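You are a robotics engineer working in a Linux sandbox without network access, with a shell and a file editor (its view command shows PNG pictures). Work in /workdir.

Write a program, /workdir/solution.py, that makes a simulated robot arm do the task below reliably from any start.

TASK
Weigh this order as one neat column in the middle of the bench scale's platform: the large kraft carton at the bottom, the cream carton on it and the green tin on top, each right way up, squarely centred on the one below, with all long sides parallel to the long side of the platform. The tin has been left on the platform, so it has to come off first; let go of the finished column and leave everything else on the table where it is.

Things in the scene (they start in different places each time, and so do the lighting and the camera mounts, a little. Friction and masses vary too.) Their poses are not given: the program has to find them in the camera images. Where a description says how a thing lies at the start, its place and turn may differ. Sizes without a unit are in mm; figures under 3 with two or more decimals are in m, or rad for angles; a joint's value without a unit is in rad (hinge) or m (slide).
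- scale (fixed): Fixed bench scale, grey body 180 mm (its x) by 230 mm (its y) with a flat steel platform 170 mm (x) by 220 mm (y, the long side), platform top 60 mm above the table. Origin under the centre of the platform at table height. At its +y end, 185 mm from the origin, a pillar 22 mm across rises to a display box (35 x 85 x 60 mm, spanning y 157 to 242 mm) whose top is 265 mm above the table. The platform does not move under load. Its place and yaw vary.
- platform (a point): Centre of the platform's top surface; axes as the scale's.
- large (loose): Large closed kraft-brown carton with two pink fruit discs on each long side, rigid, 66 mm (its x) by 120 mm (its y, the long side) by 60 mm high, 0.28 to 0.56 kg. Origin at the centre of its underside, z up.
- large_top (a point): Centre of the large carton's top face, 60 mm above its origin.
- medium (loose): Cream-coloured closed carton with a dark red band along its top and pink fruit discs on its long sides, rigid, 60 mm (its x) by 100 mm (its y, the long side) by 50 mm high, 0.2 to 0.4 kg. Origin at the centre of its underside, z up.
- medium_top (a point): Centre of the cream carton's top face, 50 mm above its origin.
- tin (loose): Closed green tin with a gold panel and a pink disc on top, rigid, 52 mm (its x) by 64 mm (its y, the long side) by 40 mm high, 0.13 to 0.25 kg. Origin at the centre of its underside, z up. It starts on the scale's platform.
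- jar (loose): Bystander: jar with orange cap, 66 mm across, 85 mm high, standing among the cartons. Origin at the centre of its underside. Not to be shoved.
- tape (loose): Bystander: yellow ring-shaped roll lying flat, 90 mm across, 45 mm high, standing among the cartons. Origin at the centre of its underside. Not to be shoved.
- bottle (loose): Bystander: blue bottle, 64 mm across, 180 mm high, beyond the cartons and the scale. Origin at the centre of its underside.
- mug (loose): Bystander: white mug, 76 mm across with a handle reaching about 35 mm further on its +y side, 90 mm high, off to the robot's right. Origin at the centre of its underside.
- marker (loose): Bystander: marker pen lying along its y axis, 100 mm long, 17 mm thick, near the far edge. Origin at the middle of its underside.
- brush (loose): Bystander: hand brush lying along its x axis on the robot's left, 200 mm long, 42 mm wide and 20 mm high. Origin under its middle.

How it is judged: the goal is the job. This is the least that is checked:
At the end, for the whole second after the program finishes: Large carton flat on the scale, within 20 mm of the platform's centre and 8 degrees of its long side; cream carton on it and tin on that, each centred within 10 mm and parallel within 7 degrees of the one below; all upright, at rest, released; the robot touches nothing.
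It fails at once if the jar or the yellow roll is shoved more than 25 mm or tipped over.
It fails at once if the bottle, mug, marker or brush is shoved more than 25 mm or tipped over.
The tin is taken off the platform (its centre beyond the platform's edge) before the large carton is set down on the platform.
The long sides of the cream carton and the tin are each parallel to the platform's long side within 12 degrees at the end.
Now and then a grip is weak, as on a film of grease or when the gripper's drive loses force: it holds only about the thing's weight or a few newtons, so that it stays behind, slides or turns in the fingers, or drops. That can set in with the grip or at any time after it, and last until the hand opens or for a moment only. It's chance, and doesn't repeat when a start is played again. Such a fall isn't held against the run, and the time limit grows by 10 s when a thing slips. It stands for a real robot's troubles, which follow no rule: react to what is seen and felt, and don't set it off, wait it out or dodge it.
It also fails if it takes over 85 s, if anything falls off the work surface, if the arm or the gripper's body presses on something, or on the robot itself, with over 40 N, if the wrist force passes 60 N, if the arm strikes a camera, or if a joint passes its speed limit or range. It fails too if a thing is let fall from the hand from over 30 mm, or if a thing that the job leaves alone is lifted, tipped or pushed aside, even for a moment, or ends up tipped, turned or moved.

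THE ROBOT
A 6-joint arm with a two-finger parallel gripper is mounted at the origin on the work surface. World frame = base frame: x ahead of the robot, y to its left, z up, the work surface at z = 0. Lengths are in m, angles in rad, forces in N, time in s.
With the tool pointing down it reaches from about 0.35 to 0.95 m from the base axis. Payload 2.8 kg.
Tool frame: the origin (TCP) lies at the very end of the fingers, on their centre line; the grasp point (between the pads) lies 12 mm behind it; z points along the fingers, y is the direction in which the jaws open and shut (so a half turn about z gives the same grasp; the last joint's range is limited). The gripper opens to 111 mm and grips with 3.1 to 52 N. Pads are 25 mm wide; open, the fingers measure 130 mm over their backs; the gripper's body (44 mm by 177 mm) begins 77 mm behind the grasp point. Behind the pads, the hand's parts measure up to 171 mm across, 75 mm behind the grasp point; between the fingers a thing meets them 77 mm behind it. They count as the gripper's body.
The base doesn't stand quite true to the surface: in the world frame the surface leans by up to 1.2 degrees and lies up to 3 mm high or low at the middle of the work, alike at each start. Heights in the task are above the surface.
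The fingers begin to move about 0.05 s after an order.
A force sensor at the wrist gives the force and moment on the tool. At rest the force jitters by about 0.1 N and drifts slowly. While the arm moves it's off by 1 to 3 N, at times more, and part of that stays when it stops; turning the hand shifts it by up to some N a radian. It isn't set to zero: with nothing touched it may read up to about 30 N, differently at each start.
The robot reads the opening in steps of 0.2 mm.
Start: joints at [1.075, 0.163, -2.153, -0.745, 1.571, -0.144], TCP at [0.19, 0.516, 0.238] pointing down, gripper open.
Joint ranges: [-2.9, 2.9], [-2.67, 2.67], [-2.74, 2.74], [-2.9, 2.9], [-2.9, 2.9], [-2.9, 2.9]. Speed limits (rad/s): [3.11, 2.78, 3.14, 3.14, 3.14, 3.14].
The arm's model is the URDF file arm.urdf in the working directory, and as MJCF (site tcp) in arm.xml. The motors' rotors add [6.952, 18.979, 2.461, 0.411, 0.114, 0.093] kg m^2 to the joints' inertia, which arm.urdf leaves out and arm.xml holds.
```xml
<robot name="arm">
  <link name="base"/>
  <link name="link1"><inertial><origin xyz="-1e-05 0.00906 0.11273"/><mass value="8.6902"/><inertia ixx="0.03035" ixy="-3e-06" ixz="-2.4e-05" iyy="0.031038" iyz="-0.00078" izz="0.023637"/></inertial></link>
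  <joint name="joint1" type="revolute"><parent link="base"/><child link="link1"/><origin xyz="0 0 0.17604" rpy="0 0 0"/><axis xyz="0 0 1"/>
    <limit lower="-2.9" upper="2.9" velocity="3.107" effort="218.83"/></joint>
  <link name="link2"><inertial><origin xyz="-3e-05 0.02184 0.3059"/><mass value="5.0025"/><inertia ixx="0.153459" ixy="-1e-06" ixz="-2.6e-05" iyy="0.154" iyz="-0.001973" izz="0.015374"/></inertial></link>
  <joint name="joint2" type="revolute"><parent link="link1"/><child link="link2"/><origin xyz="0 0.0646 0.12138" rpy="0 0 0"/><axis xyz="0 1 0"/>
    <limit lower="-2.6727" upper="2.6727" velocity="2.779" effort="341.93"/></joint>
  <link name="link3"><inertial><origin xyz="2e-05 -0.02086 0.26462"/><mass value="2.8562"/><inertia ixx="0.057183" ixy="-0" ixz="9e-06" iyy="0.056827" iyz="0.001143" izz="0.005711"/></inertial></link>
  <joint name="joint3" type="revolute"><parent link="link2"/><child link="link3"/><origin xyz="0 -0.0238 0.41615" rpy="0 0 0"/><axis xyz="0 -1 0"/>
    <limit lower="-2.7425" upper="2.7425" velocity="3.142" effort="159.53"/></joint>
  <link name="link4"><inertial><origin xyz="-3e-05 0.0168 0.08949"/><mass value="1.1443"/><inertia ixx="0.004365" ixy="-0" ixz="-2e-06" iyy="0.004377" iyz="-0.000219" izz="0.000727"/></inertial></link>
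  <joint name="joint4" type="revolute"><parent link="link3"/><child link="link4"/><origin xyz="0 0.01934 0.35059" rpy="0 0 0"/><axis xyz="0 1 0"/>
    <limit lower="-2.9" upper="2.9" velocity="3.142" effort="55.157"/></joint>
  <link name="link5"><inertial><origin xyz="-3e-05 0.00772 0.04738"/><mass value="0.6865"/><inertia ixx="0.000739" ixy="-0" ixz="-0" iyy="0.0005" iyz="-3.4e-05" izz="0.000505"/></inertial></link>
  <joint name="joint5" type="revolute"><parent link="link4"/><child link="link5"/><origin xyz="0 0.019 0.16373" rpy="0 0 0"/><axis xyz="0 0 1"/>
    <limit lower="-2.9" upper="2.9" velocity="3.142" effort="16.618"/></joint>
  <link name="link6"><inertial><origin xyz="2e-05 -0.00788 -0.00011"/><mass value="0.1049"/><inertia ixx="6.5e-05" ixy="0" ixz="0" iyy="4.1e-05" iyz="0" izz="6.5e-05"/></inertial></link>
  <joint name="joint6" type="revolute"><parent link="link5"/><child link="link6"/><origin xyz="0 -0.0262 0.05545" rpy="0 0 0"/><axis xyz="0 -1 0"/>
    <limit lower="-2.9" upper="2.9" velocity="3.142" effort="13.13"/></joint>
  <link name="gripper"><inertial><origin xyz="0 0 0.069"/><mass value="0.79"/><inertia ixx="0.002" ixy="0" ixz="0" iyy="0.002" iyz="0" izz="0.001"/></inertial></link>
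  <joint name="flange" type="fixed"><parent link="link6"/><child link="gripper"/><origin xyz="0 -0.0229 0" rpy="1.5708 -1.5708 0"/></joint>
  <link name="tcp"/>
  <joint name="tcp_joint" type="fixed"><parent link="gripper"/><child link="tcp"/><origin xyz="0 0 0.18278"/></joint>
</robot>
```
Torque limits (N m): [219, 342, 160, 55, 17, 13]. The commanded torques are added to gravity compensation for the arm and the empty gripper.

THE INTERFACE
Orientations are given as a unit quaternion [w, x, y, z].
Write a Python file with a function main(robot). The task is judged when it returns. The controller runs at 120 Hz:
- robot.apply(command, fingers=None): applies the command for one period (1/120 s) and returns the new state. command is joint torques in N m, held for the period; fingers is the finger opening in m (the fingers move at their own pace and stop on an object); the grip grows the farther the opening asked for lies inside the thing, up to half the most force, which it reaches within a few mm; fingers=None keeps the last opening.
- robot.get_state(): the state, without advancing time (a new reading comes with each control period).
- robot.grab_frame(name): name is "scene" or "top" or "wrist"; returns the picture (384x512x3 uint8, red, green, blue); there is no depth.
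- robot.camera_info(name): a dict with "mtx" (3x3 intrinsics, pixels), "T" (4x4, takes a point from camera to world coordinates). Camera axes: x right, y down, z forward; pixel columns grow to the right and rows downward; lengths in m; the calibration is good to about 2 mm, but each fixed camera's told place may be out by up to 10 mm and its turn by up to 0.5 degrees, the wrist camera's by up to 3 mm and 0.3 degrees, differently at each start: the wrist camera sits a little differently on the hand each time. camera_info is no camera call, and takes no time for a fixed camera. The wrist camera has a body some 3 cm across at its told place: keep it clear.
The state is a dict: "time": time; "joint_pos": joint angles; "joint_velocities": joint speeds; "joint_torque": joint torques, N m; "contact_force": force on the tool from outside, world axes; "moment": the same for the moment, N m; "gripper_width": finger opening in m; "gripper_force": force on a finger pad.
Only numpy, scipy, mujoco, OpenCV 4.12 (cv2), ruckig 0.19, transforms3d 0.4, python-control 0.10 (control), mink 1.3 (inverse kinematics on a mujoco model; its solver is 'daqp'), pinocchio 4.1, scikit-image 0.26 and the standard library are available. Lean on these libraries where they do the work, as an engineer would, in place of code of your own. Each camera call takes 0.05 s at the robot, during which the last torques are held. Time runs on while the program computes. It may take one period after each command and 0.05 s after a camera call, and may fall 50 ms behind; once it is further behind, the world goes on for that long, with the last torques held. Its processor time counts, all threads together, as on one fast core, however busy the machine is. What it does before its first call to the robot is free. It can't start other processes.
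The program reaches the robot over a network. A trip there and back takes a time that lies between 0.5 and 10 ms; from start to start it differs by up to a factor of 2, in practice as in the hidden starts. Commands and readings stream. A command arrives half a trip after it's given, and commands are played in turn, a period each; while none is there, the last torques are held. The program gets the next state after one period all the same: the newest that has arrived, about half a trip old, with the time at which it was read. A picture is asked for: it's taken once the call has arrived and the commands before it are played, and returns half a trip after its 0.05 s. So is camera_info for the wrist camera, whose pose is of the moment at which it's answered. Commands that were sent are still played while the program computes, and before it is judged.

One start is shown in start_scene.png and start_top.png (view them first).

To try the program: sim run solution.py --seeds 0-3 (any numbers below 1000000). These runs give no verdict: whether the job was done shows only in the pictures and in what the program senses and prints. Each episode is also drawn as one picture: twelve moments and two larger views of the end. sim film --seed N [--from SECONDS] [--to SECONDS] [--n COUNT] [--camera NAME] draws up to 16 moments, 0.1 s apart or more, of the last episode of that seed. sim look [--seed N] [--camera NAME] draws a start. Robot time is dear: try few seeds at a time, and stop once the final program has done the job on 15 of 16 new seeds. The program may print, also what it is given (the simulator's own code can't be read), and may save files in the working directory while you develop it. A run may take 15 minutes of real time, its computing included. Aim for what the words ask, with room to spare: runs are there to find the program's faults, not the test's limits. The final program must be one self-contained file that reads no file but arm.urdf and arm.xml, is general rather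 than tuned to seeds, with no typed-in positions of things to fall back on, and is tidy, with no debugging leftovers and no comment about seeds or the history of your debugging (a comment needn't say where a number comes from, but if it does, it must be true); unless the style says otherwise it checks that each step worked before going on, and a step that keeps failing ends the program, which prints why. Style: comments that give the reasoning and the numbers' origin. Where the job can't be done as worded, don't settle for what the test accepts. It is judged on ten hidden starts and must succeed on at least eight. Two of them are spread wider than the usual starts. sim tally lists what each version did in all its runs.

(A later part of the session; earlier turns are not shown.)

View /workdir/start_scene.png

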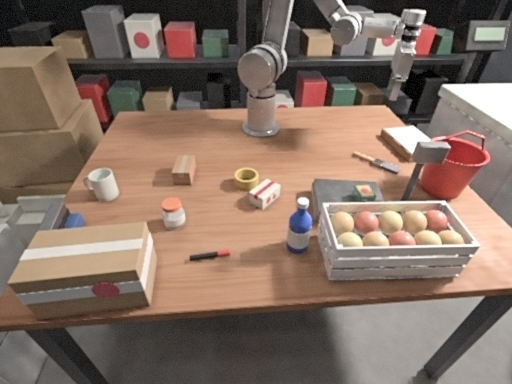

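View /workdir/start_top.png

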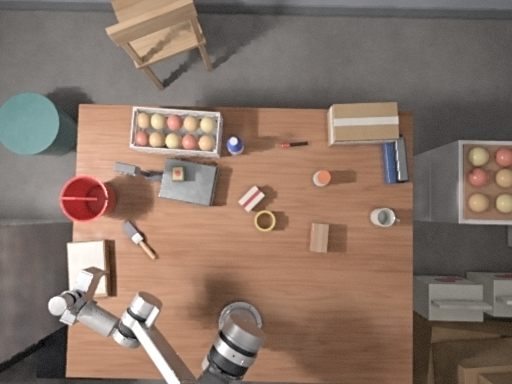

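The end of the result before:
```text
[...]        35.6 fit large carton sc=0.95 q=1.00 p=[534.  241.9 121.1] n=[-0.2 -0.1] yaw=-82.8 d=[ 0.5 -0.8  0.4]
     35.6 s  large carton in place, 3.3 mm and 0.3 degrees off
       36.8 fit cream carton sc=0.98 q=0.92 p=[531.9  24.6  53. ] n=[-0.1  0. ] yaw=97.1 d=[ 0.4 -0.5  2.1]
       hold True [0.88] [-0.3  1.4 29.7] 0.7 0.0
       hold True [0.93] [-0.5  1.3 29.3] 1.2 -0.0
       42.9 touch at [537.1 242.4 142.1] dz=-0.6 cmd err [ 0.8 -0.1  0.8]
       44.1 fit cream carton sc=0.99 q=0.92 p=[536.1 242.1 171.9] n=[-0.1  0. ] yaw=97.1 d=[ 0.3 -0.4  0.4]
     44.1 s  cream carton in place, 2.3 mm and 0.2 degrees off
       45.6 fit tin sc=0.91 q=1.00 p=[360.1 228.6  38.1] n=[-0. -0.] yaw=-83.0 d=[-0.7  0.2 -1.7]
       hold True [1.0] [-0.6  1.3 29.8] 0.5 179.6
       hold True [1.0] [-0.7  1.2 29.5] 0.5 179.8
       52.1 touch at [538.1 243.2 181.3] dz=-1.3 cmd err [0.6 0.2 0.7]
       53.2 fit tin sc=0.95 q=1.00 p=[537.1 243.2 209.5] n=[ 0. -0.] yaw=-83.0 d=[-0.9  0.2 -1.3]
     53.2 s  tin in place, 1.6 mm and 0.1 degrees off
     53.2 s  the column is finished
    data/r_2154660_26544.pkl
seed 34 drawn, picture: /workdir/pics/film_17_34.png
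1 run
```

```bash
cd /workdir; python3 - <<'E'
import sys,pickle,numpy as np; sys.path[:0]=['.','dev']; import show,cv2; from plot import plot
V,L=pickle.load(open('data/r_2153687_21991.pkl','rb'))
o=[]
for r in V[1:]:
    if 10<r['t']<19: r['calls']=[c for c in r['calls'] if c[0]=='fit'][-1:]; o.append(show.draw(r)); print(r['t'],np.degrees(r['calls'][0][3][0][:2,2]))
show.sheet(o[1:],'m.png')
F0=L[0,19:22];L=L[(L[:,0]>11)&(L[:,0]<18)];t=L[:,0]
plot([('F',t,(L[:,19:22]-F0).T),('M',t,(L[:,27:30]-L[0,27:30]).T),('w',t,np.minimum(L[:,22],.067)),('gf',t,L[:,23]),('z',t,L[:,26]),('err',t,(L[:,1:7]-L[:,7:13]).T)],'p.png',1920,130)
cv2.imwrite('m.png',np.vstack([cv2.imread('m.png'),cv2.imread('p.png')]))
E
sim tally | tail -6
```

View /workdir/m.png

```text
10.475 [-0.22540398 -0.26314937]
13.9667 [ 0.18838886 -0.25140878]
15.9417 [-0.24499069 -0.04335817]
18.5417 [-0.28857459  0.61713301]
version 7, dev/run.py: 1 runs, on seeds 3; peak wrist force 3 N, highest fall 10 mm, largest shift of a thing to be left alone 0 mm
version 8, dev/run.py: 1 runs, on seeds 5; peak wrist force 6 N, highest fall 4 mm, largest shift of a thing to be left alone 0 mm
version 9, dev/run.py: 2 runs, on seeds 4,65; peak wrist force 6 N, highest fall 1 mm, largest shift of a thing to be left alone 0 mm
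version 10, dev/run.py: 1 runs, on seeds 37; peak wrist force 7 N, highest fall 82 mm, largest shift of a thing to be left alone 0 mm
version 11, dev/run.py: 1 runs, on seeds 34; peak wrist force 8 N, highest fall 23 mm, largest shift of a thing to be left alone 0 mm
The program as it stands hasn't run.
```

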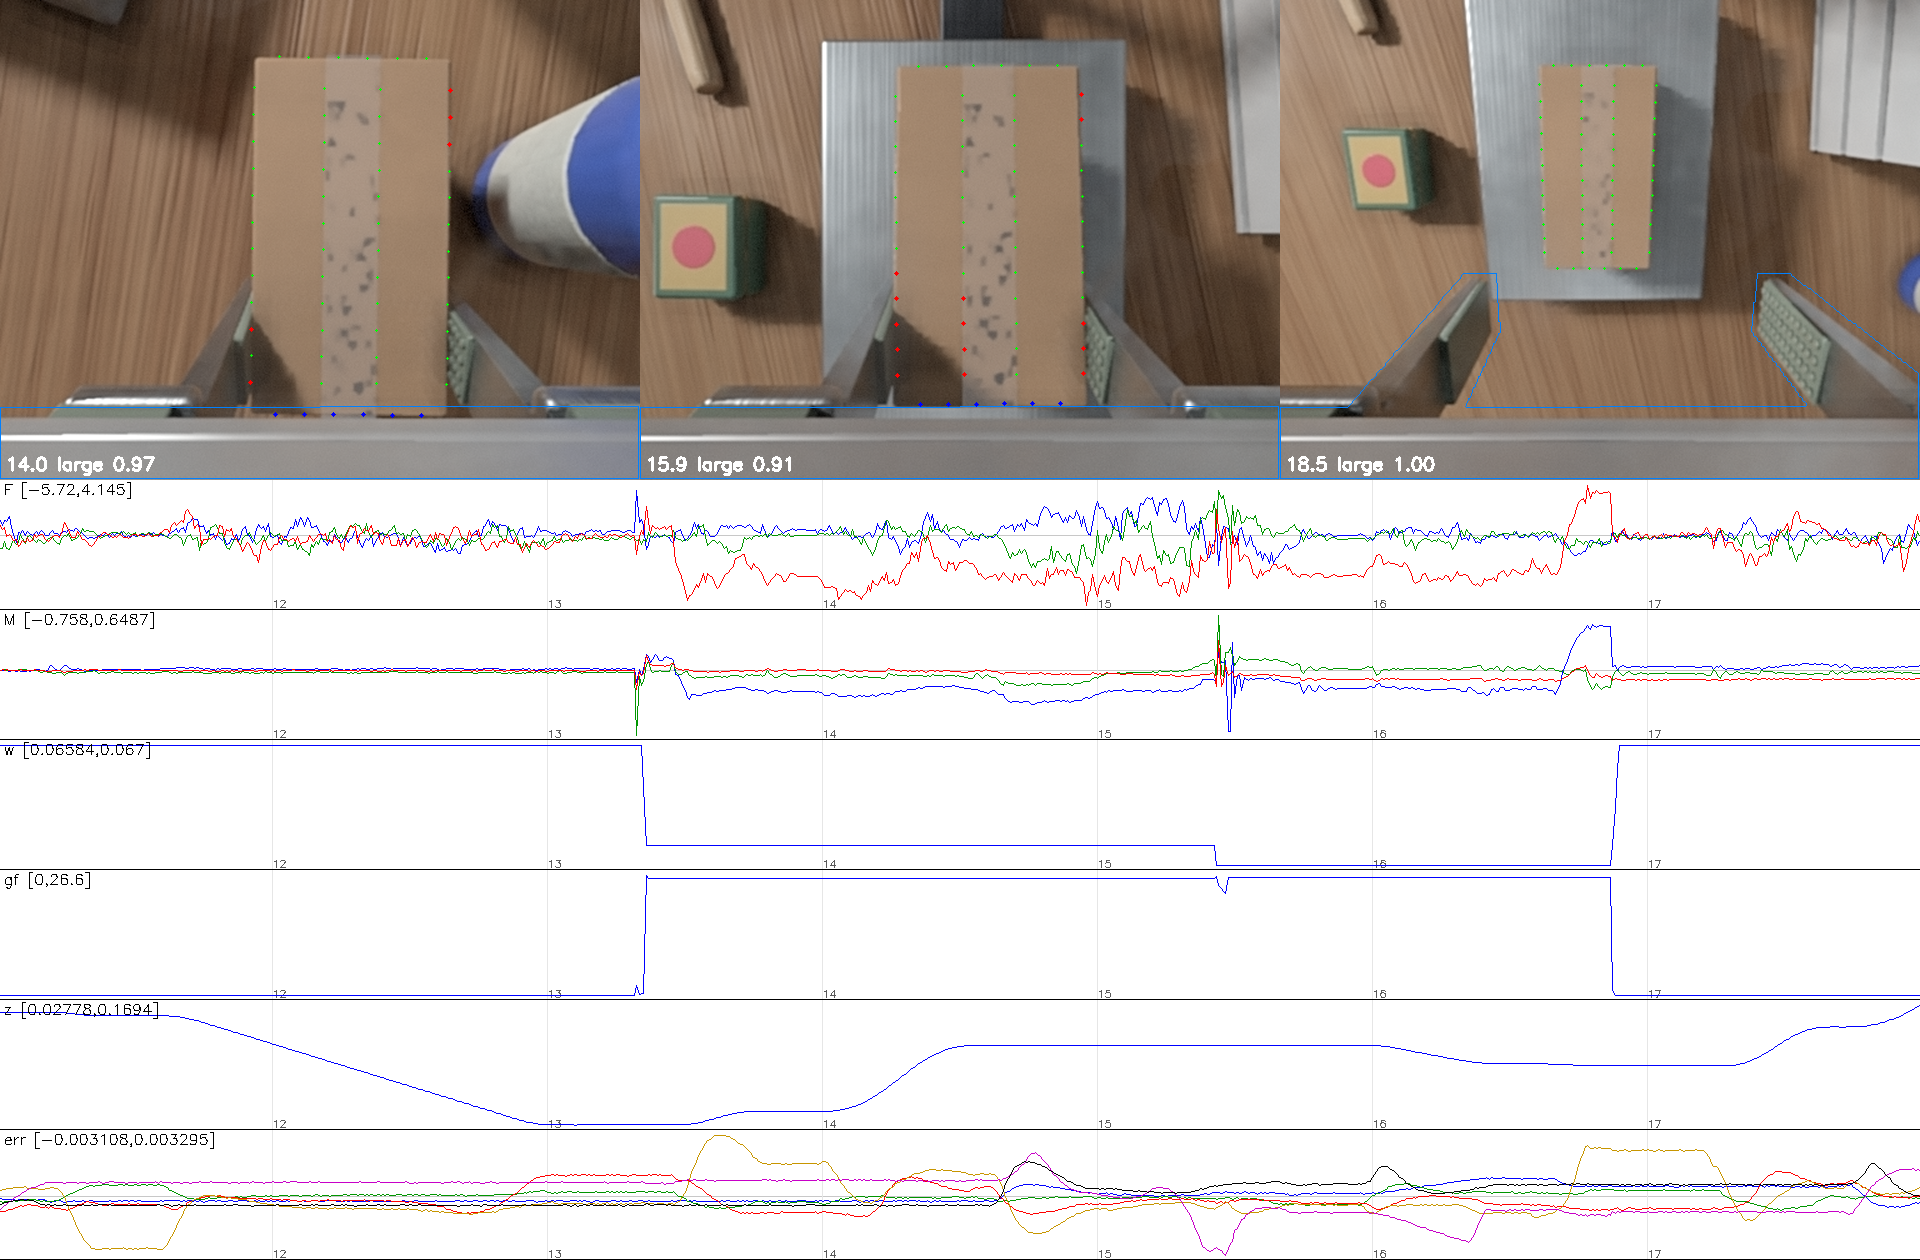

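```bash
cd /workdir; python3 - <<'E'
import sys; sys.path.insert(0,'dev'); from ed import Ed
r=Ed()
r.span('        # Most likely it sits as before','        if best[1] < FAIR_FIT','''        # Most likely it sits as before, except that the jaws have centred it. Trying that first
        # keeps the top and bottom edges of its end, which lie close in the picture, apart.
        # In every case the pads keep it from rolling.
        before = hand @ self.in_hand
        centred, _ = view.fit(self.held, before, axes @ [1e-5, 0.005, 0.002, 1e-4, 1e-4, 0.01], (12, 6))
        best = view.fit(self.held, centred, axes @ [0.0005, 0.002, 0.002, 1e-4, 0.003, 0.005], (3, 3))
        if best[1] < CLEAR_FIT or best[0][2, 3] < before[2, 3] - 0.004:
            # It has slid, or turned about the jaws' axis.
            for slide, turn in product((0, 0.012, 0.024), np.radians([0, 12, -12, 24, -24])):
                guess = hand @ frame(z=PAD_HEIGHT, lean=turn) @ frame(z=-PAD_HEIGHT - slide) @ self.in_hand
                moved = view.fit(self.held, guess, axes @ [0.01, 0.003, 0.01, 1e-4, 0.1, 0.01], (12, 6, 3))
                if moved[1] > best[1] + 0.02:
                    best = moved
                if best[1] > 0.95:
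                    break
''')
r('''        self.in_hand = gripped = np.linalg.inv(self.arm.hand()) @ self.poses[thing]
''','''        self.in_hand = gripped = squared_by_pads(np.linalg.inv(self.arm.hand()) @ self.poses[thing])
''')
r('''class Job:''','''def squared_by_pads(in_hand):
    """A thing's pose in the hand frame once the jaws have pressed two of its sides flat."""
    axis = in_hand[:3, np.argmax(abs(in_hand[1, :3]))]
    turn, _ = Rotation.align_vectors([0, np.sign(axis[1]), 0], axis)
    squared = in_hand.copy()
    squared[:3, :3] = turn.as_matrix() @ in_hand[:3, :3]
    return squared


class Job:''')
r.save()
E
cat solution.py; awk 'length>120' solution.py | wc -l; python3 -m pyflakes solution.py
```

```text
"""Stack the large carton, the cream carton and the tin in the middle of the bench scale.

The top camera gives a rough map of the table. The wrist camera then measures each thing from
close above, before it is gripped, while it is held and after it is put down. The held thing and
what it goes on are seen by the same camera at the same turn of the hand, so the error of that
camera's mount cancels. Heights are finished by touch.

Conventions: a thing's pose is a 4x4 matrix at the centre of its TOP face, x along its long side,
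z up. The "hand frame" sits at the TCP with z up along the fingers, x towards the wrist camera and
y along the jaws' travel. A hand pose is its (x, y, z, yaw, lean), the lean being about that y.
"""
from dataclasses import dataclass
from itertools import product

import cv2
import mink
import mujoco
import numpy as np
import ruckig
from scipy.interpolate import CubicSpline
from scipy.ndimage import median_filter
from scipy.optimize import least_squares
from scipy.spatial.transform import Rotation

cv2.setNumThreads(1)  # all threads are charged to the program, so more of them gain nothing


class Failure(Exception):
    """The job cannot go on."""


class Mishap(Exception):
    """A step went wrong in a way that another try can mend."""


# ---------------------------------------------------------------------------------- geometry

def frame(x=0.0, y=0.0, z=0.0, yaw=0.0, lean=0.0):
    cy, sy, cl, sl = np.cos(yaw), np.sin(yaw), np.cos(lean), np.sin(lean)
    return np.array([[cy * cl, -sy, cy * sl, x], [sy * cl, cy, sy * sl, y], [-sl, 0, cl, z], [0, 0, 0, 1]])


def transform(pose, points):
    return np.asarray(points) @ pose[:3, :3].T + pose[:3, 3]


def yaw_of(pose):
    return np.arctan2(pose[1, 0], pose[0, 0])


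def tilt_of(pose):
    return np.arccos(np.clip(pose[2, 2], -1, 1))


def wrap_half_turn(angle):
    """The boxes look the same after a half turn."""
    return (angle + np.pi / 2) % np.pi - np.pi / 2


def box_corners(xs, ys, zs):
    return np.array([(x, y, z) for x in xs for y in ys for z in zs])


def patch(xs, ys, z, step=0.008):
    """Points that cover a level rectangle."""
    return box_corners(*(np.linspace(a, b, int(abs(b - a) / step) + 2) for a, b in (xs, ys)), [z])


FINGERS_DOWN = np.diag([1.0, -1, -1, 1])  # hand frame <-> tool frame


# -------------------------------------------------------------------------------- the things

def rectangle(length, width, at=(0, 0)):
    return lambda x, y: (abs(x - at[0]) < length / 2) & (abs(y - at[1]) < width / 2)


def disc(diameter):
    return lambda x, y: np.hypot(x, y) < diameter / 2


def between(outer, inner):
    return lambda x, y: outer(x, y) & ~inner(x, y)


def outline(length, width, z=0.0):
    """The four sides of a level rectangle, as (start, end) pairs."""
    corners = [(sx * length / 2, sy * width / 2, z) for sx, sy in ((1, 1), (-1, 1), (-1, -1), (1, -1))]
    return [(corners[i - 1], corners[i]) for i in range(4)]


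def circle(diameter, z=0.0):
    corners = [(diameter / 2 * np.cos(turn), diameter / 2 * np.sin(turn), z) for turn in np.arange(12) * np.pi / 6]
    return [(corners[i - 1], corners[i]) for i in range(12)]


def stripe(length, width):
    return outline(length, width)[1::2]


@dataclass(eq=False)
class Thing:
    """Sizes are the task's; the sizes of markings were measured in rectified wrist pictures."""
    name: str
    size: tuple          # long side, short side, height
    stencil: list        # (colour, region in the top face's plane, weight); see View.match
    lines: list = ()     # straight edges in the picture that lie on the top face
    solid: bool = False  # whether the lower edges of the sides show well enough to be fitted
    blur: float = 0.0006  # how far the edges in the picture may lie from those lines
    depth: float = 0.0   # TCP below the top: pads just above the centre of mass, so it hangs level
    mass: float = 0.0    # middle of the task's range

    def corners(self):
        length, width, height = self.size
        return box_corners((-length / 2, length / 2), (-width / 2, width / 2), (0, -height))


LARGE = Thing(  # the kraft must end on each side, which tells it from a corner of a bigger box
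    "large carton", (0.120, 0.066, 0.060),
    [*(("kraft", rectangle(0.040, 0.066, at=(x, 0)), 1 / 3) for x in (-0.040, 0, 0.040)),
     *(("kraft", rectangle(0.020, 0.066, at=(x, 0)), -0.6) for x in (-0.073, 0.073)),
     *(("kraft", rectangle(0.120, 0.020, at=(0, y)), -0.4) for y in (-0.046, 0.046)),
     ("yellow", rectangle(0.120, 0.066), -1.0), ("red", rectangle(0.150, 0.096), -1.5)],
    outline(0.120, 0.066) + stripe(0.120, 0.0185), solid=True, depth=0.036, mass=0.42)
CREAM = Thing(
    "cream carton", (0.100, 0.060, 0.050),
    [("red", rectangle(0.100, 0.017), 0.5),
     ("pale", between(rectangle(0.100, 0.060), rectangle(1, 0.024)), 0.5),
     ("red", between(rectangle(0.130, 0.060), rectangle(0.106, 0.030)), -0.5)],
    outline(0.100, 0.060) + stripe(0.100, 0.0175), solid=True, depth=0.032, mass=0.30)
TIN = Thing(  # its rounded green rim glints, so only the panel and the disc are fitted
    "tin", (0.064, 0.052, 0.040),
    [("red", disc(0.022), 0.4),
     ("gold", between(rectangle(0.054, 0.042), disc(0.030)), 0.6),
     ("gold", between(rectangle(0.080, 0.068), rectangle(0.058, 0.046)), -0.3)],
    outline(0.0535, 0.0415) + circle(0.0263, z=0.0004), depth=0.028, mass=0.19)
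SCALE = Thing(  # x points at the pillar, whose grey foot tells the two ends apart
    "scale", (0.220, 0.170, 0.060),
    [("pale", rectangle(0.220, 0.170), 0.85),
     ("pale", rectangle(0.080, 0.030, at=(0.155, 0)), 0.15),
     ("pale", between(rectangle(0.270, 0.220), rectangle(0.234, 0.184)), -0.85)],
    outline(0.220, 0.170), blur=0.003)  # its rim is rounded, and the body shows just outside it
JAR = Thing("jar", (0.066, 0.066, 0.085),
            [("orange", disc(0.052), 1.0), ("orange", between(disc(0.090), disc(0.068)), -1.0),
             ("red", disc(0.120), -1.0)])
ROLL = Thing("roll", (0.090, 0.090, 0.045),
             [("yellow", between(disc(0.090), disc(0.070)), 1.0), ("yellow", disc(0.050), -1.0)])
BOTTLE = Thing("bottle", (0.064, 0.064, 0.180),
               [("blue", disc(0.064), 1.0), ("blue", between(disc(0.130), disc(0.085)), -2.0)])
BOTTLE_SHOULDER = 0.12  # rough height of the blue part that shows from above
BOTTLE_NECK = (0.034, 0.035)  # across and high, judged from the pictures

ORDER = (LARGE, CREAM, TIN)
ROUND_THINGS = (JAR, ROLL, BOTTLE)
# Display box over the pillar, from the task: 157 to 242 mm out, 35 wide, top 265 above the table.
DISPLAY = box_corners((0.157, 0.242), (-0.0175, 0.0175), (0.205, 0.145))
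PILLAR = box_corners((0.110, 0.200), (-0.025, 0.025), (-0.060, -0.030))


# ------------------------------------------------------------------------------------ vision

WOOD = np.array([150.0, 112.0, 88.0])  # the table in a wrist picture; all are balanced to this
WOOD_HUE, WOOD_SATURATION = 23.2, 0.41
# Colour: (hue from, to, softness in degrees, saturation from, to), set around sampled pixels.
COLOURS = {
    "kraft": (WOOD_HUE - 5, WOOD_HUE + 10, 3.0, 0.21, 0.50),
    "wood": (WOOD_HUE - 5, WOOD_HUE + 3.2, 1.5, 0.20, 0.75),
    "red": (-25, 15, 5.0, 0.26, 2.0),
    "gold": (28, 55, 6.0, 0.17, 2.0),
    "yellow": (31, 65, 4.0, 0.30, 2.0),
    "orange": (12, WOOD_HUE - 1, 2.0, 0.45, 2.0),
    "blue": (200, 285, 20.0, 0.12, 2.0),
    "pale": (-1000, 1000, 1.0, -1.0, 0.24),
}


def soft_range(value, low, high, softness):
    return np.clip(np.minimum(value - low, high - value) / softness + 0.5, 0, 1)


def white_balance(image):
    """Gains that give the table, the commonest brown in the picture, its reference colour."""
    pixels = image[::3, ::3].astype(np.float32)
    hue, saturation, _ = cv2.split(cv2.cvtColor(pixels, cv2.COLOR_RGB2HSV))
    brown = pixels[(hue > 10) & (hue < 35) & (saturation > 0.25)]
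    if len(brown) < 1000:
        raise Failure("the table does not show in the picture")
    chroma = np.median(brown / brown[:, 1:2], axis=0)
    return (WOOD / WOOD[1] / chroma).astype(np.float32)


class View:
    """A picture with its camera, in which things are found (`match`) and measured (`fit`)."""

    def __init__(self, image, intrinsics, camera_pose, gains, blockers=()):
        self.centre, self.focal_length = camera_pose[:3, 3], intrinsics[0, 0]
        self.projection = intrinsics @ np.linalg.inv(camera_pose)[:3]
        rgb = cv2.GaussianBlur(image.astype(np.float32), (0, 0), 0.7) * gains
        hue, self.saturation, self.value = cv2.split(cv2.cvtColor(rgb, cv2.COLOR_RGB2HSV))
        self.hue = np.where(hue > 300, hue - 360, hue)
        # Edge features: brightness, green against magenta (weighted most, as it parts kraft from
        # wood) and red against blue. Logarithms make a step as large in shadow as in light.
        mix = np.float32([[0.33, 0.33, 0.33], [-2, 4, -2], [1.5, 0, -1.5]])
        self.features = cv2.transform(cv2.log(rgb + 8), mix)
        self.open = np.ones(image.shape[:2], np.float32)
        for points in blockers:
            self.ignore(points)

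    def ignore(self, points):
        """Leave out the part of the picture that the hull of some world points covers."""
        cv2.fillConvexPoly(self.open, cv2.convexHull(self.project(points).astype(np.int32)), 0)

    def project(self, points):
        pixels = points @ self.projection[:, :3].T + self.projection[:, 3]
        return pixels[..., :2] / pixels[..., 2:]

    def brightness(self):
        """Of each pixel, against that of its surroundings."""
        return self.value / (cv2.medianBlur(self.value.clip(0, 255).astype(np.uint8), 31) + 1.0)

    def of_nearby_wood(self, values, usual):
        """The median of some value over the wood in a square about 0.3 m wide round each pixel."""
        wood = np.where(self.colour("wood") > 0.5, values, usual).astype(np.float32)
        scale = 11 / (0.3 * self.focal_length / self.centre[2])
        coarse = cv2.resize(wood, None, fx=scale, fy=scale, interpolation=cv2.INTER_AREA)
        return cv2.resize(median_filter(coarse, 11), values.shape[::-1])

    def colour(self, name):
        """How much each pixel has a colour, from 0 to 1."""
        hue_low, hue_high, softness, low, high = COLOURS[name]
        share = soft_range(self.hue, hue_low, hue_high, softness) * soft_range(self.saturation, low, high, 0.06)
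        if name == "kraft":
            # Over 70 top pictures kraft was 0.08 +- 0.02 less saturated than the wood round it and
            # 3 +- 1.5 degrees yellower. Unlike brightness, both hardly change with grain or shadow.
            yellower = self.hue - self.of_nearby_wood(self.hue, WOOD_HUE)
            paler = self.of_nearby_wood(self.saturation, WOOD_SATURATION) - self.saturation
            share *= np.clip(np.clip(yellower / 8, 0, 0.4) + paler / 0.10, 0, 1)
        if name == "orange":  # wood in shadow is as saturated as the jar's cap, but darker
            share *= self.brightness() > 1.05
        return share * self.open

    def rectify(self, picture, corner, shape, cell, z):
        """Resample a picture on a level grid at height z; rows run along x, columns along y."""
        grid = np.array([[0, cell, corner[0]], [cell, 0, corner[1]], [0, 0, z], [0, 0, 1]])
        return cv2.warpPerspective(picture, self.projection @ grid, (shape[1], shape[0]),
                                   flags=cv2.INTER_LINEAR | cv2.WARP_INVERSE_MAP)

    def match(self, thing, centre, reach, z, cell):
        """The best level pose of a thing's stencil within `reach` of `centre`, and its score.

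        The shares of the wanted colours are multiplied, so that none may be missing, and those of
        the unwanted ones are taken off. A perfect match scores 1.
        """
        radius = int((0.205 if thing is SCALE else thing.size[0] / 2 + 0.035) / cell)
        span = (np.broadcast_to(reach, 2) / cell).astype(int)
        corner = np.asarray(centre[:2]) - (span + radius) * cell
        maps = {name: self.rectify(self.colour(name), corner, 2 * (span + radius) + 1, cell, z)
                for name in {part[0] for part in thing.stencil}}
        x, y = np.mgrid[-radius:radius + 1, -radius:radius + 1] * cell
        turns = [0] if thing in ROUND_THINGS else range(0, 360 if thing is SCALE else 180, 6)
        best = (-np.inf, None)
        for yaw in np.radians(turns):
            along, across = np.cos(yaw) * x + np.sin(yaw) * y, np.cos(yaw) * y - np.sin(yaw) * x
            wanted, unwanted = 1.0, 0.0
            for name, region, weight in thing.stencil:
                inside = region(along, across).astype(np.float32)
                share = cv2.matchTemplate(maps[name], inside / inside.sum(), cv2.TM_CCORR)
                if weight > 0:
                    wanted = wanted * np.maximum(share, 0) ** weight
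                else:
                    unwanted = unwanted - weight * share
            scores = wanted - unwanted
            _, score, _, (column, row) = cv2.minMaxLoc(scores)
            if score > best[0]:
                best = (score, frame(*(corner + (np.array([row, column]) + radius) * cell), z, yaw))
        return best[1], best[0]

    def edge_pieces(self, thing, pose):
        """The edges that face the camera, cut into pieces of about 10 mm (n x 2 ends x 3)."""
        lines = list(thing.lines)
        if thing.solid:
            camera = transform(np.linalg.inv(pose), self.centre)
            for start, end in outline(*thing.size[:2], -thing.size[2]):
                middle = np.add(start, end)[:2] / 2
                if (camera[:2] - middle) @ middle / np.linalg.norm(middle) > 0.005:
                    lines.append((start, end))
        pieces = []
        for start, end in np.array(lines):
            cuts = np.linspace(0.05, 0.95, max(int(np.linalg.norm(end - start) / 0.010), 1) + 1)
            points = start + cuts[:, None] * (end - start)
            pieces.append(np.stack([points[:-1], points[1:]], axis=1))
        return np.concatenate(pieces)

    def find_edges(self, ends, reach):
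        """Across each piece, the strongest step within `reach` pixels, preferring near ones."""
        direction = ends[:, 1] - ends[:, 0]
        normal = direction[:, ::-1] * [1, -1] / np.linalg.norm(direction, axis=1, keepdims=True)
        offsets = np.arange(-reach - 2, reach + 3)
        samples = (ends[:, 0, None, None] + np.linspace(0, 1, 8)[:, None, None] * direction[:, None, None]
                   + offsets[:, None] * normal[:, None, None]).astype(np.float32)
        grid = samples.reshape(-1, len(offsets), 2)
        shape = samples.shape[:3]
        seen = cv2.remap(self.open, grid, None, cv2.INTER_NEAREST).reshape(shape).min(axis=(1, 2)) > 0
        profile = cv2.remap(self.features, grid, None, cv2.INTER_LINEAR).reshape(*shape, 3).mean(axis=1)
        step = np.linalg.norm(profile[:, 2:] - profile[:, :-2], axis=2)
        before, here, after = step[:, :-2], step[:, 1:-1], step[:, 2:]
        peaks = np.where((here >= before) & (here > after), here, 0)
< truncated lines 308-794 >

    def nearest_yaw(self, yaw, place):
        """Of a turn and its half turns, the one nearest the hand's that joint 6 can take there."""
        options = [option for option in yaw + np.pi * np.arange(-2, 3) if self.wrist_can_take(option, place)]
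        return min(options, key=lambda option: abs(option - self.arm.pose[3]))

    @staticmethod
    def wrist_can_take(yaw, place):
        """Joint 6 (range 2.9) is the bearing less the yaw, give or take the arm's offsets and a lean."""
        return abs(np.arctan2(place[1], place[0]) - yaw) < 2.35

    def dropped(self):
        return self.held is not None and self.arm.state["gripper_width"] < self.grip.width - 0.006

    def check_not_dropped(self):
        if self.dropped():
            thing = self.held
            self.let_go()
            raise Mishap(f"the {thing.name} slipped out of the fingers")

    def guard(self, force):
        """A stop condition: the held thing is gone, or the wrist force has changed by `force`."""
        start = self.arm.force.copy()
        return lambda: self.dropped() or np.linalg.norm(self.arm.force - start) > force

    def run_path(self, poses):
        """Carrying is gentler, so that inertia adds little to the load on the grip."""
        speed, acceleration = (0.40, 1.2) if self.held else (0.55, 2.0)
        if np.ptp(poses, axis=0).max() > 0.0005:
            if not self.arm.follow(poses, speed, acceleration, self.guard(KNOCK_FORCE)):
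                self.check_not_dropped()
                raise Failure("the hand ran into something")

    def travel(self, goal, sag=0.0):
        """Go up as far as needed, across and down, ending no lower than GAP above anything.

        The way across bows round the base, and round bystanders that a load could fall on.
        A load is carried so high that it clears everything even if it slides down to the very
        tips of the fingers, and higher by `sag`.
        """
        start = self.arm.pose
        hand = np.vstack([hand_points(self.arm.opening), hand_points(self.arm.state["gripper_width"])])
        load = np.zeros((0, 3))
        if self.held:
            length, width, height = self.held.size
            load = transform(self.hanging(), patch((-length / 2, length / 2), (-width / 2, width / 2), -height))
            load[:, 2] = np.minimum(load[:, 2], GAP - height - 0.003) - sag
            load = transform(frame(lean=-start[4]), load)
            underfoot = cv2.dilate(self.table.heights(without=[self.held, SCALE, *self.column]), brush(GAP)) > 0
        points = np.vstack([hand, load])
        ceiling = cv2.dilate(self.table.heights(without=[self.held]), brush(GAP)) + GAP

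        share = np.linspace(0, 1, 31)[:, None]
        sideways = np.array([start[1] - goal[1], goal[0] - start[0], 0, 0, 0])
        routes = []
        for bow in (0, 0.1, -0.1, 0.2, -0.2, 0.3, -0.3, 0.4, -0.4):
            path = start + share * (goal - start) + 4 * bow * share * (1 - share) * sideways
            swept = np.stack([transform(frame(*pose), points) for pose in path])
            needed = path[:, 2] + (ceiling[cells(swept)] - swept[..., 2]).max(axis=1)
            distance = np.linalg.norm(np.diff(path[:, :2], axis=0), axis=1).sum()
            cost = distance + 2 * max(needed.max() - min(start[2], goal[2]), 0)
            cost += 100 * max(NEAREST_REACH - np.hypot(path[:, 0], path[:, 1]).min(), 0)
            if self.held:
                cost += 6 * distance * underfoot[cells(swept[:, len(hand):])].mean()
            routes.append((cost, path, needed))
        _, path, needed = min(routes, key=lambda route: route[0])

        end = max(goal[2], needed[-1])
        path[:, 2] = np.linspace(start[2], end, len(path))
        if np.any(path[:, 2] < needed):
            path[:, 2] = np.linspace(max(start[2], needed.max()), max(end, needed.max()), len(path))
        self.run_path(self.arm.line_to_height(path[0, 2]))
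        self.run_path(path)
        self.run_path(self.arm.line_to_height(end))

    # ---- gripping

    def plan_grip(self, thing, clutter=True):
        """The grip with the most room round the hand; the plain one unless something is near.

        The hand may go across the long side, grip higher up or off the middle, or lean. It leans
        only away from its camera, which at the column is also away from the scale's pillar.
        """
        pose = self.poses[thing]
        heights = self.table.heights([thing], clutter)
        levels = np.unique(heights[heights > 0])
        # For each level the distance to what reaches it; over the highest there is always room.
        rooms = np.stack([distance_to(heights >= level) for level in levels] + [np.full(MAP_SHAPE, GAP)])
        options = []
        for quarter in range(-4, 5):
            yaw, across = yaw_of(pose) + quarter * np.pi / 2, quarter % 2
            length, width = thing.size[1::-1] if across else thing.size[:2]
            if width > FULLY_OPEN - 0.01 or not self.wrist_can_take(yaw, pose[:2, 3]):
                continue
            opening = min(width + 0.024, FULLY_OPEN)
            hand = hand_points(opening)
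            leans = [0.0] if across or thing is TIN else np.radians([0, -15, -28])
            for depth, shift, lean in product((thing.depth, 0.020), np.arange(-4, 5) * 0.008, leans):
                pads = transform(frame(*transform(pose, [0, 0, PAD_HEIGHT - depth]), yaw), [shift, 0, 0])
                place = transform(frame(*pads, yaw, lean), [0, 0, -PAD_HEIGHT])
                if abs(shift) > length / 2 - 0.013 or np.hypot(*place[:2]) < FOLDED_REACH:
                    continue  # the pads would overhang, or the arm cannot fold so far
                points = transform(frame(*place, yaw, lean), hand)
                room = min(rooms[(np.searchsorted(levels, points[:, 2] - 0.004), *cells(points))].min(), GAP)
                # Each departure from the plain grip must buy a few mm of room.
                merit = (room - 0.005 * across - 0.003 * (depth != thing.depth) - 0.3 * abs(shift)
                         - 0.012 * abs(lean) - 0.001 * abs(yaw - self.stack_yaw))
                if room >= CELL:
                    options.append((merit, Grip(np.r_[place, yaw, lean], width, opening, room)))
        if options:
            return max(options, key=lambda option: option[0])[1]
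        # A deep shadow can pass for clutter, and the way down is guarded by force.
        return self.plan_grip(thing, clutter=False) if clutter else None

    def pick(self, thing):
        """Grip a thing, lift it a little and make sure that it came along."""
        if thing not in self.measured:
            # Seen at the turn of the grip, the camera's mount error is the same as in the hand.
            grip = self.plan_grip(thing)
            self.locate(thing, grip.pose[3] if grip else self.nearest_yaw(self.stack_yaw, self.poses[thing][:2, 3]))
        grip = self.plan_grip(thing)
        if grip is None:
            raise Failure(f"there is no room for the hand at the {thing.name}")
        self.arm.opening = grip.opening
        self.travel(grip.pose)
        self.arm.move_fingers(grip.opening)
        self.measured.discard(thing)
        above = self.arm.pose[2]
        if not self.arm.follow(self.arm.line_to_height(grip.pose[2]), 0.10, 1.0, self.guard(10.0)):
            self.arm.follow(self.arm.line_to_height(above), 0.2, 1.0, lambda: False)
            raise Mishap(f"the fingers met something on the way down to the {thing.name}")
        self.arm.move_fingers(grip.width - 0.015)  # well inside: full grip, and a loss shows at once
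        if abs(self.arm.state["gripper_width"] - grip.width) > 0.004:
            self.arm.move_fingers(grip.opening)
            raise Mishap(f"the fingers did not close squarely on the {thing.name}")
        self.held, self.grip, self.arm.payload = thing, grip, thing.mass
        self.in_hand = gripped = squared_by_pads(np.linalg.inv(self.arm.hand()) @ self.poses[thing])
        self.run_path(self.arm.line_to_height(grip.pose[2] + 0.015))
        firm = self.measure_hold() and gripped[2, 3] - self.in_hand[2, 3] < 0.007
        if not firm or self.arm.state["gripper_force"] < GRIP_FORCE / 2:
            self.touch_down(grip.pose[2] + 0.005, TOUCH_FORCE)
            raise Mishap(f"the grip on the {thing.name} did not hold, so it was put back")

    def let_go(self):
        self.poses[self.held] = self.arm.hand() @ self.in_hand
        self.held, self.arm.payload = None, 0.0
        self.arm.move_fingers(self.grip.opening)

    def hanging(self):
        """The held thing's pose relative to the TCP, with the hand's lean taken out."""
        return frame(lean=self.arm.pose[4]) @ self.in_hand

    def hand_pose_for(self, place):
        """The hand pose that stands the held thing at `place`, parallel to the platform."""
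        held = self.hanging()
        # The wrap takes a plain grip to 0 and a grip across the long side to a quarter turn.
        yaw = self.stack_yaw - wrap_half_turn(yaw_of(held) - np.pi / 4) - np.pi / 4
        underside = transform(held, [0, 0, -self.held.size[2]])
        underside[2] = transform(held, self.held.corners())[:, 2].min()
        return np.r_[transform(frame(*place, yaw), -underside), yaw, self.arm.pose[4]]

    def touch_down(self, z, force):
        """Creep down until the support pushes back with `force`, and let go.

        A weak grip slides instead of passing the force on, so the move ends in any case 8 mm
        under the expected height z, which is more than the error of that height.
        """
        self.arm.wait(0.08)
        start = self.arm.force[2]
        self.arm.follow(self.arm.line_to_height(z - 0.008), 0.018, 1.0,
                        lambda: self.dropped() or self.arm.force[2] - start > force)
        self.check_not_dropped()
        self.let_go()

    def set_down(self, place):
        """From just above `place`, stand the held thing on it; False if it hangs too crooked.

        Up to 20 degrees it is let go on its lowest edge: its middle then sinks 20 mm at most.
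        """
        if not self.measure_hold() or tilt_of(self.hanging()) > np.radians(20):
            return False
        goal = self.hand_pose_for(place)
        if goal[2] > self.arm.pose[2]:  # it hangs so low that it may have swept its support aside
            return False
        near = self.arm.line_to(goal + [0, 0, 0.008, 0, 0])
        if not self.arm.follow(near, 0.06, 1.0, self.guard(2 * TOUCH_FORCE)):
            self.check_not_dropped()
            self.let_go()  # it slid since the picture and is down already
        else:
            self.touch_down(goal[2], TOUCH_FORCE)
        return True

    def put_aside(self, crooked=False):
        """Put the held thing on the table by the scale; a crooked one is pressed flat first."""
        place = self.poses[SCALE][:3, 3] - [0, 0, SCALE.size[2]]
        place[:2] = self.table.free_spot(self.held, place)
        self.travel(self.hand_pose_for(place), sag=0.02 if crooked else 0.0)
        if crooked or not self.set_down(place):
            self.touch_down(place[2] + self.held.size[2] - self.held.depth, 12.0)

    # ---- the column

    def place_for(self, thing):
        """The middle of the top of what the thing belongs on."""
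        layer = ORDER.index(thing)
        return self.poses[ORDER[layer - 1] if layer else SCALE][:3, 3]

    def errors_of(self, thing):
        """How far a thing is from its place sideways and in height, and from its direction."""
        pose = self.poses[thing]
        offset = transform(pose, [0, 0, -thing.size[2]]) - self.place_for(thing)
        return np.hypot(*offset[:2]), abs(offset[2]), abs(wrap_half_turn(yaw_of(pose) - self.stack_yaw))

    def on_its_support(self, thing):
        """Whether it came down squarely enough not to have pushed the layer below."""
        offset, rise, _ = self.errors_of(thing)
        return offset < 0.012 and rise < 0.015

    def check_layer(self, thing):
        """Look at a layer from above and say whether it is in place."""
        self.locate(thing, self.stack_yaw)
        offset, rise, turn = self.errors_of(thing)
        good = offset < OFFSET_LIMIT and rise < 0.010 and turn < TURN_LIMIT
        self.report(f"{thing.name} {'in' if good else 'out of'} place, "
                    f"{1000 * offset:.1f} mm and {np.degrees(turn):.1f} degrees off")
        return good

    def stack(self, thing):
        self.pick(thing)
        self.travel(self.hand_pose_for(self.place_for(thing)))
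        if not self.set_down(self.place_for(thing)):
            self.put_aside(crooked=True)
            self.shaken = True
            raise Mishap(f"the {thing.name} turned in the fingers and was put aside")
        if self.check_layer(thing):
            self.column.append(thing)
        elif not self.on_its_support(thing):
            self.shaken = True

    def clear(self, thing):
        self.pick(thing)
        self.put_aside()
        self.report(f"{thing.name} taken off the platform")

    def recover(self, thing):
        """Find a thing after a mishap, and judge whether it can have shifted the column."""
        left_at = self.poses[thing][:2, 3]
        self.search(thing)
        places = np.array([left_at, self.poses[thing][:2, 3]]) - self.poses[SCALE][:2, 3]
        if np.linalg.norm(places, axis=1).min() < 0.15 and not self.on_its_support(thing):
            self.shaken = True

    def next_move(self):
        """What to do with which thing. Later layers leave the platform first, the highest first."""
        while True:
            loose = ORDER[len(self.column):]
            self.shaken = self.shaken and bool(self.column)
            in_the_way = [thing for thing in loose[1:] if self.table.overlap(thing, SCALE)]
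            if self.shaken:  # the column's top must be bared to be seen
                in_the_way += [thing for thing in loose if self.table.overlap(thing, self.column[-1])]
            if in_the_way:
                return self.clear, max(in_the_way, key=lambda thing: self.poses[thing][2, 3])
            if not self.shaken:
                return self.stack, loose[0]
            if self.check_layer(self.column[-1]):
                self.shaken = False
            else:
                self.column.pop()

    def run(self):
        self.measure_scale()
        moves = dict.fromkeys(ORDER, 0)
        while len(self.column) < len(ORDER):
            move, thing = self.next_move()
            moves[thing] += 1
            if moves[thing] > TRIES:
                raise Failure(f"the {thing.name} is not in place after {TRIES} tries")
            try:
                move(thing)
            except Mishap as mishap:
                self.report(mishap)
                self.recover(thing)


def main(robot):
    try:
        job = Job(robot)
        job.run()
        job.report("the column is finished")
    except Failure as failure:
        print(f"Stopped: {failure}")
0
```

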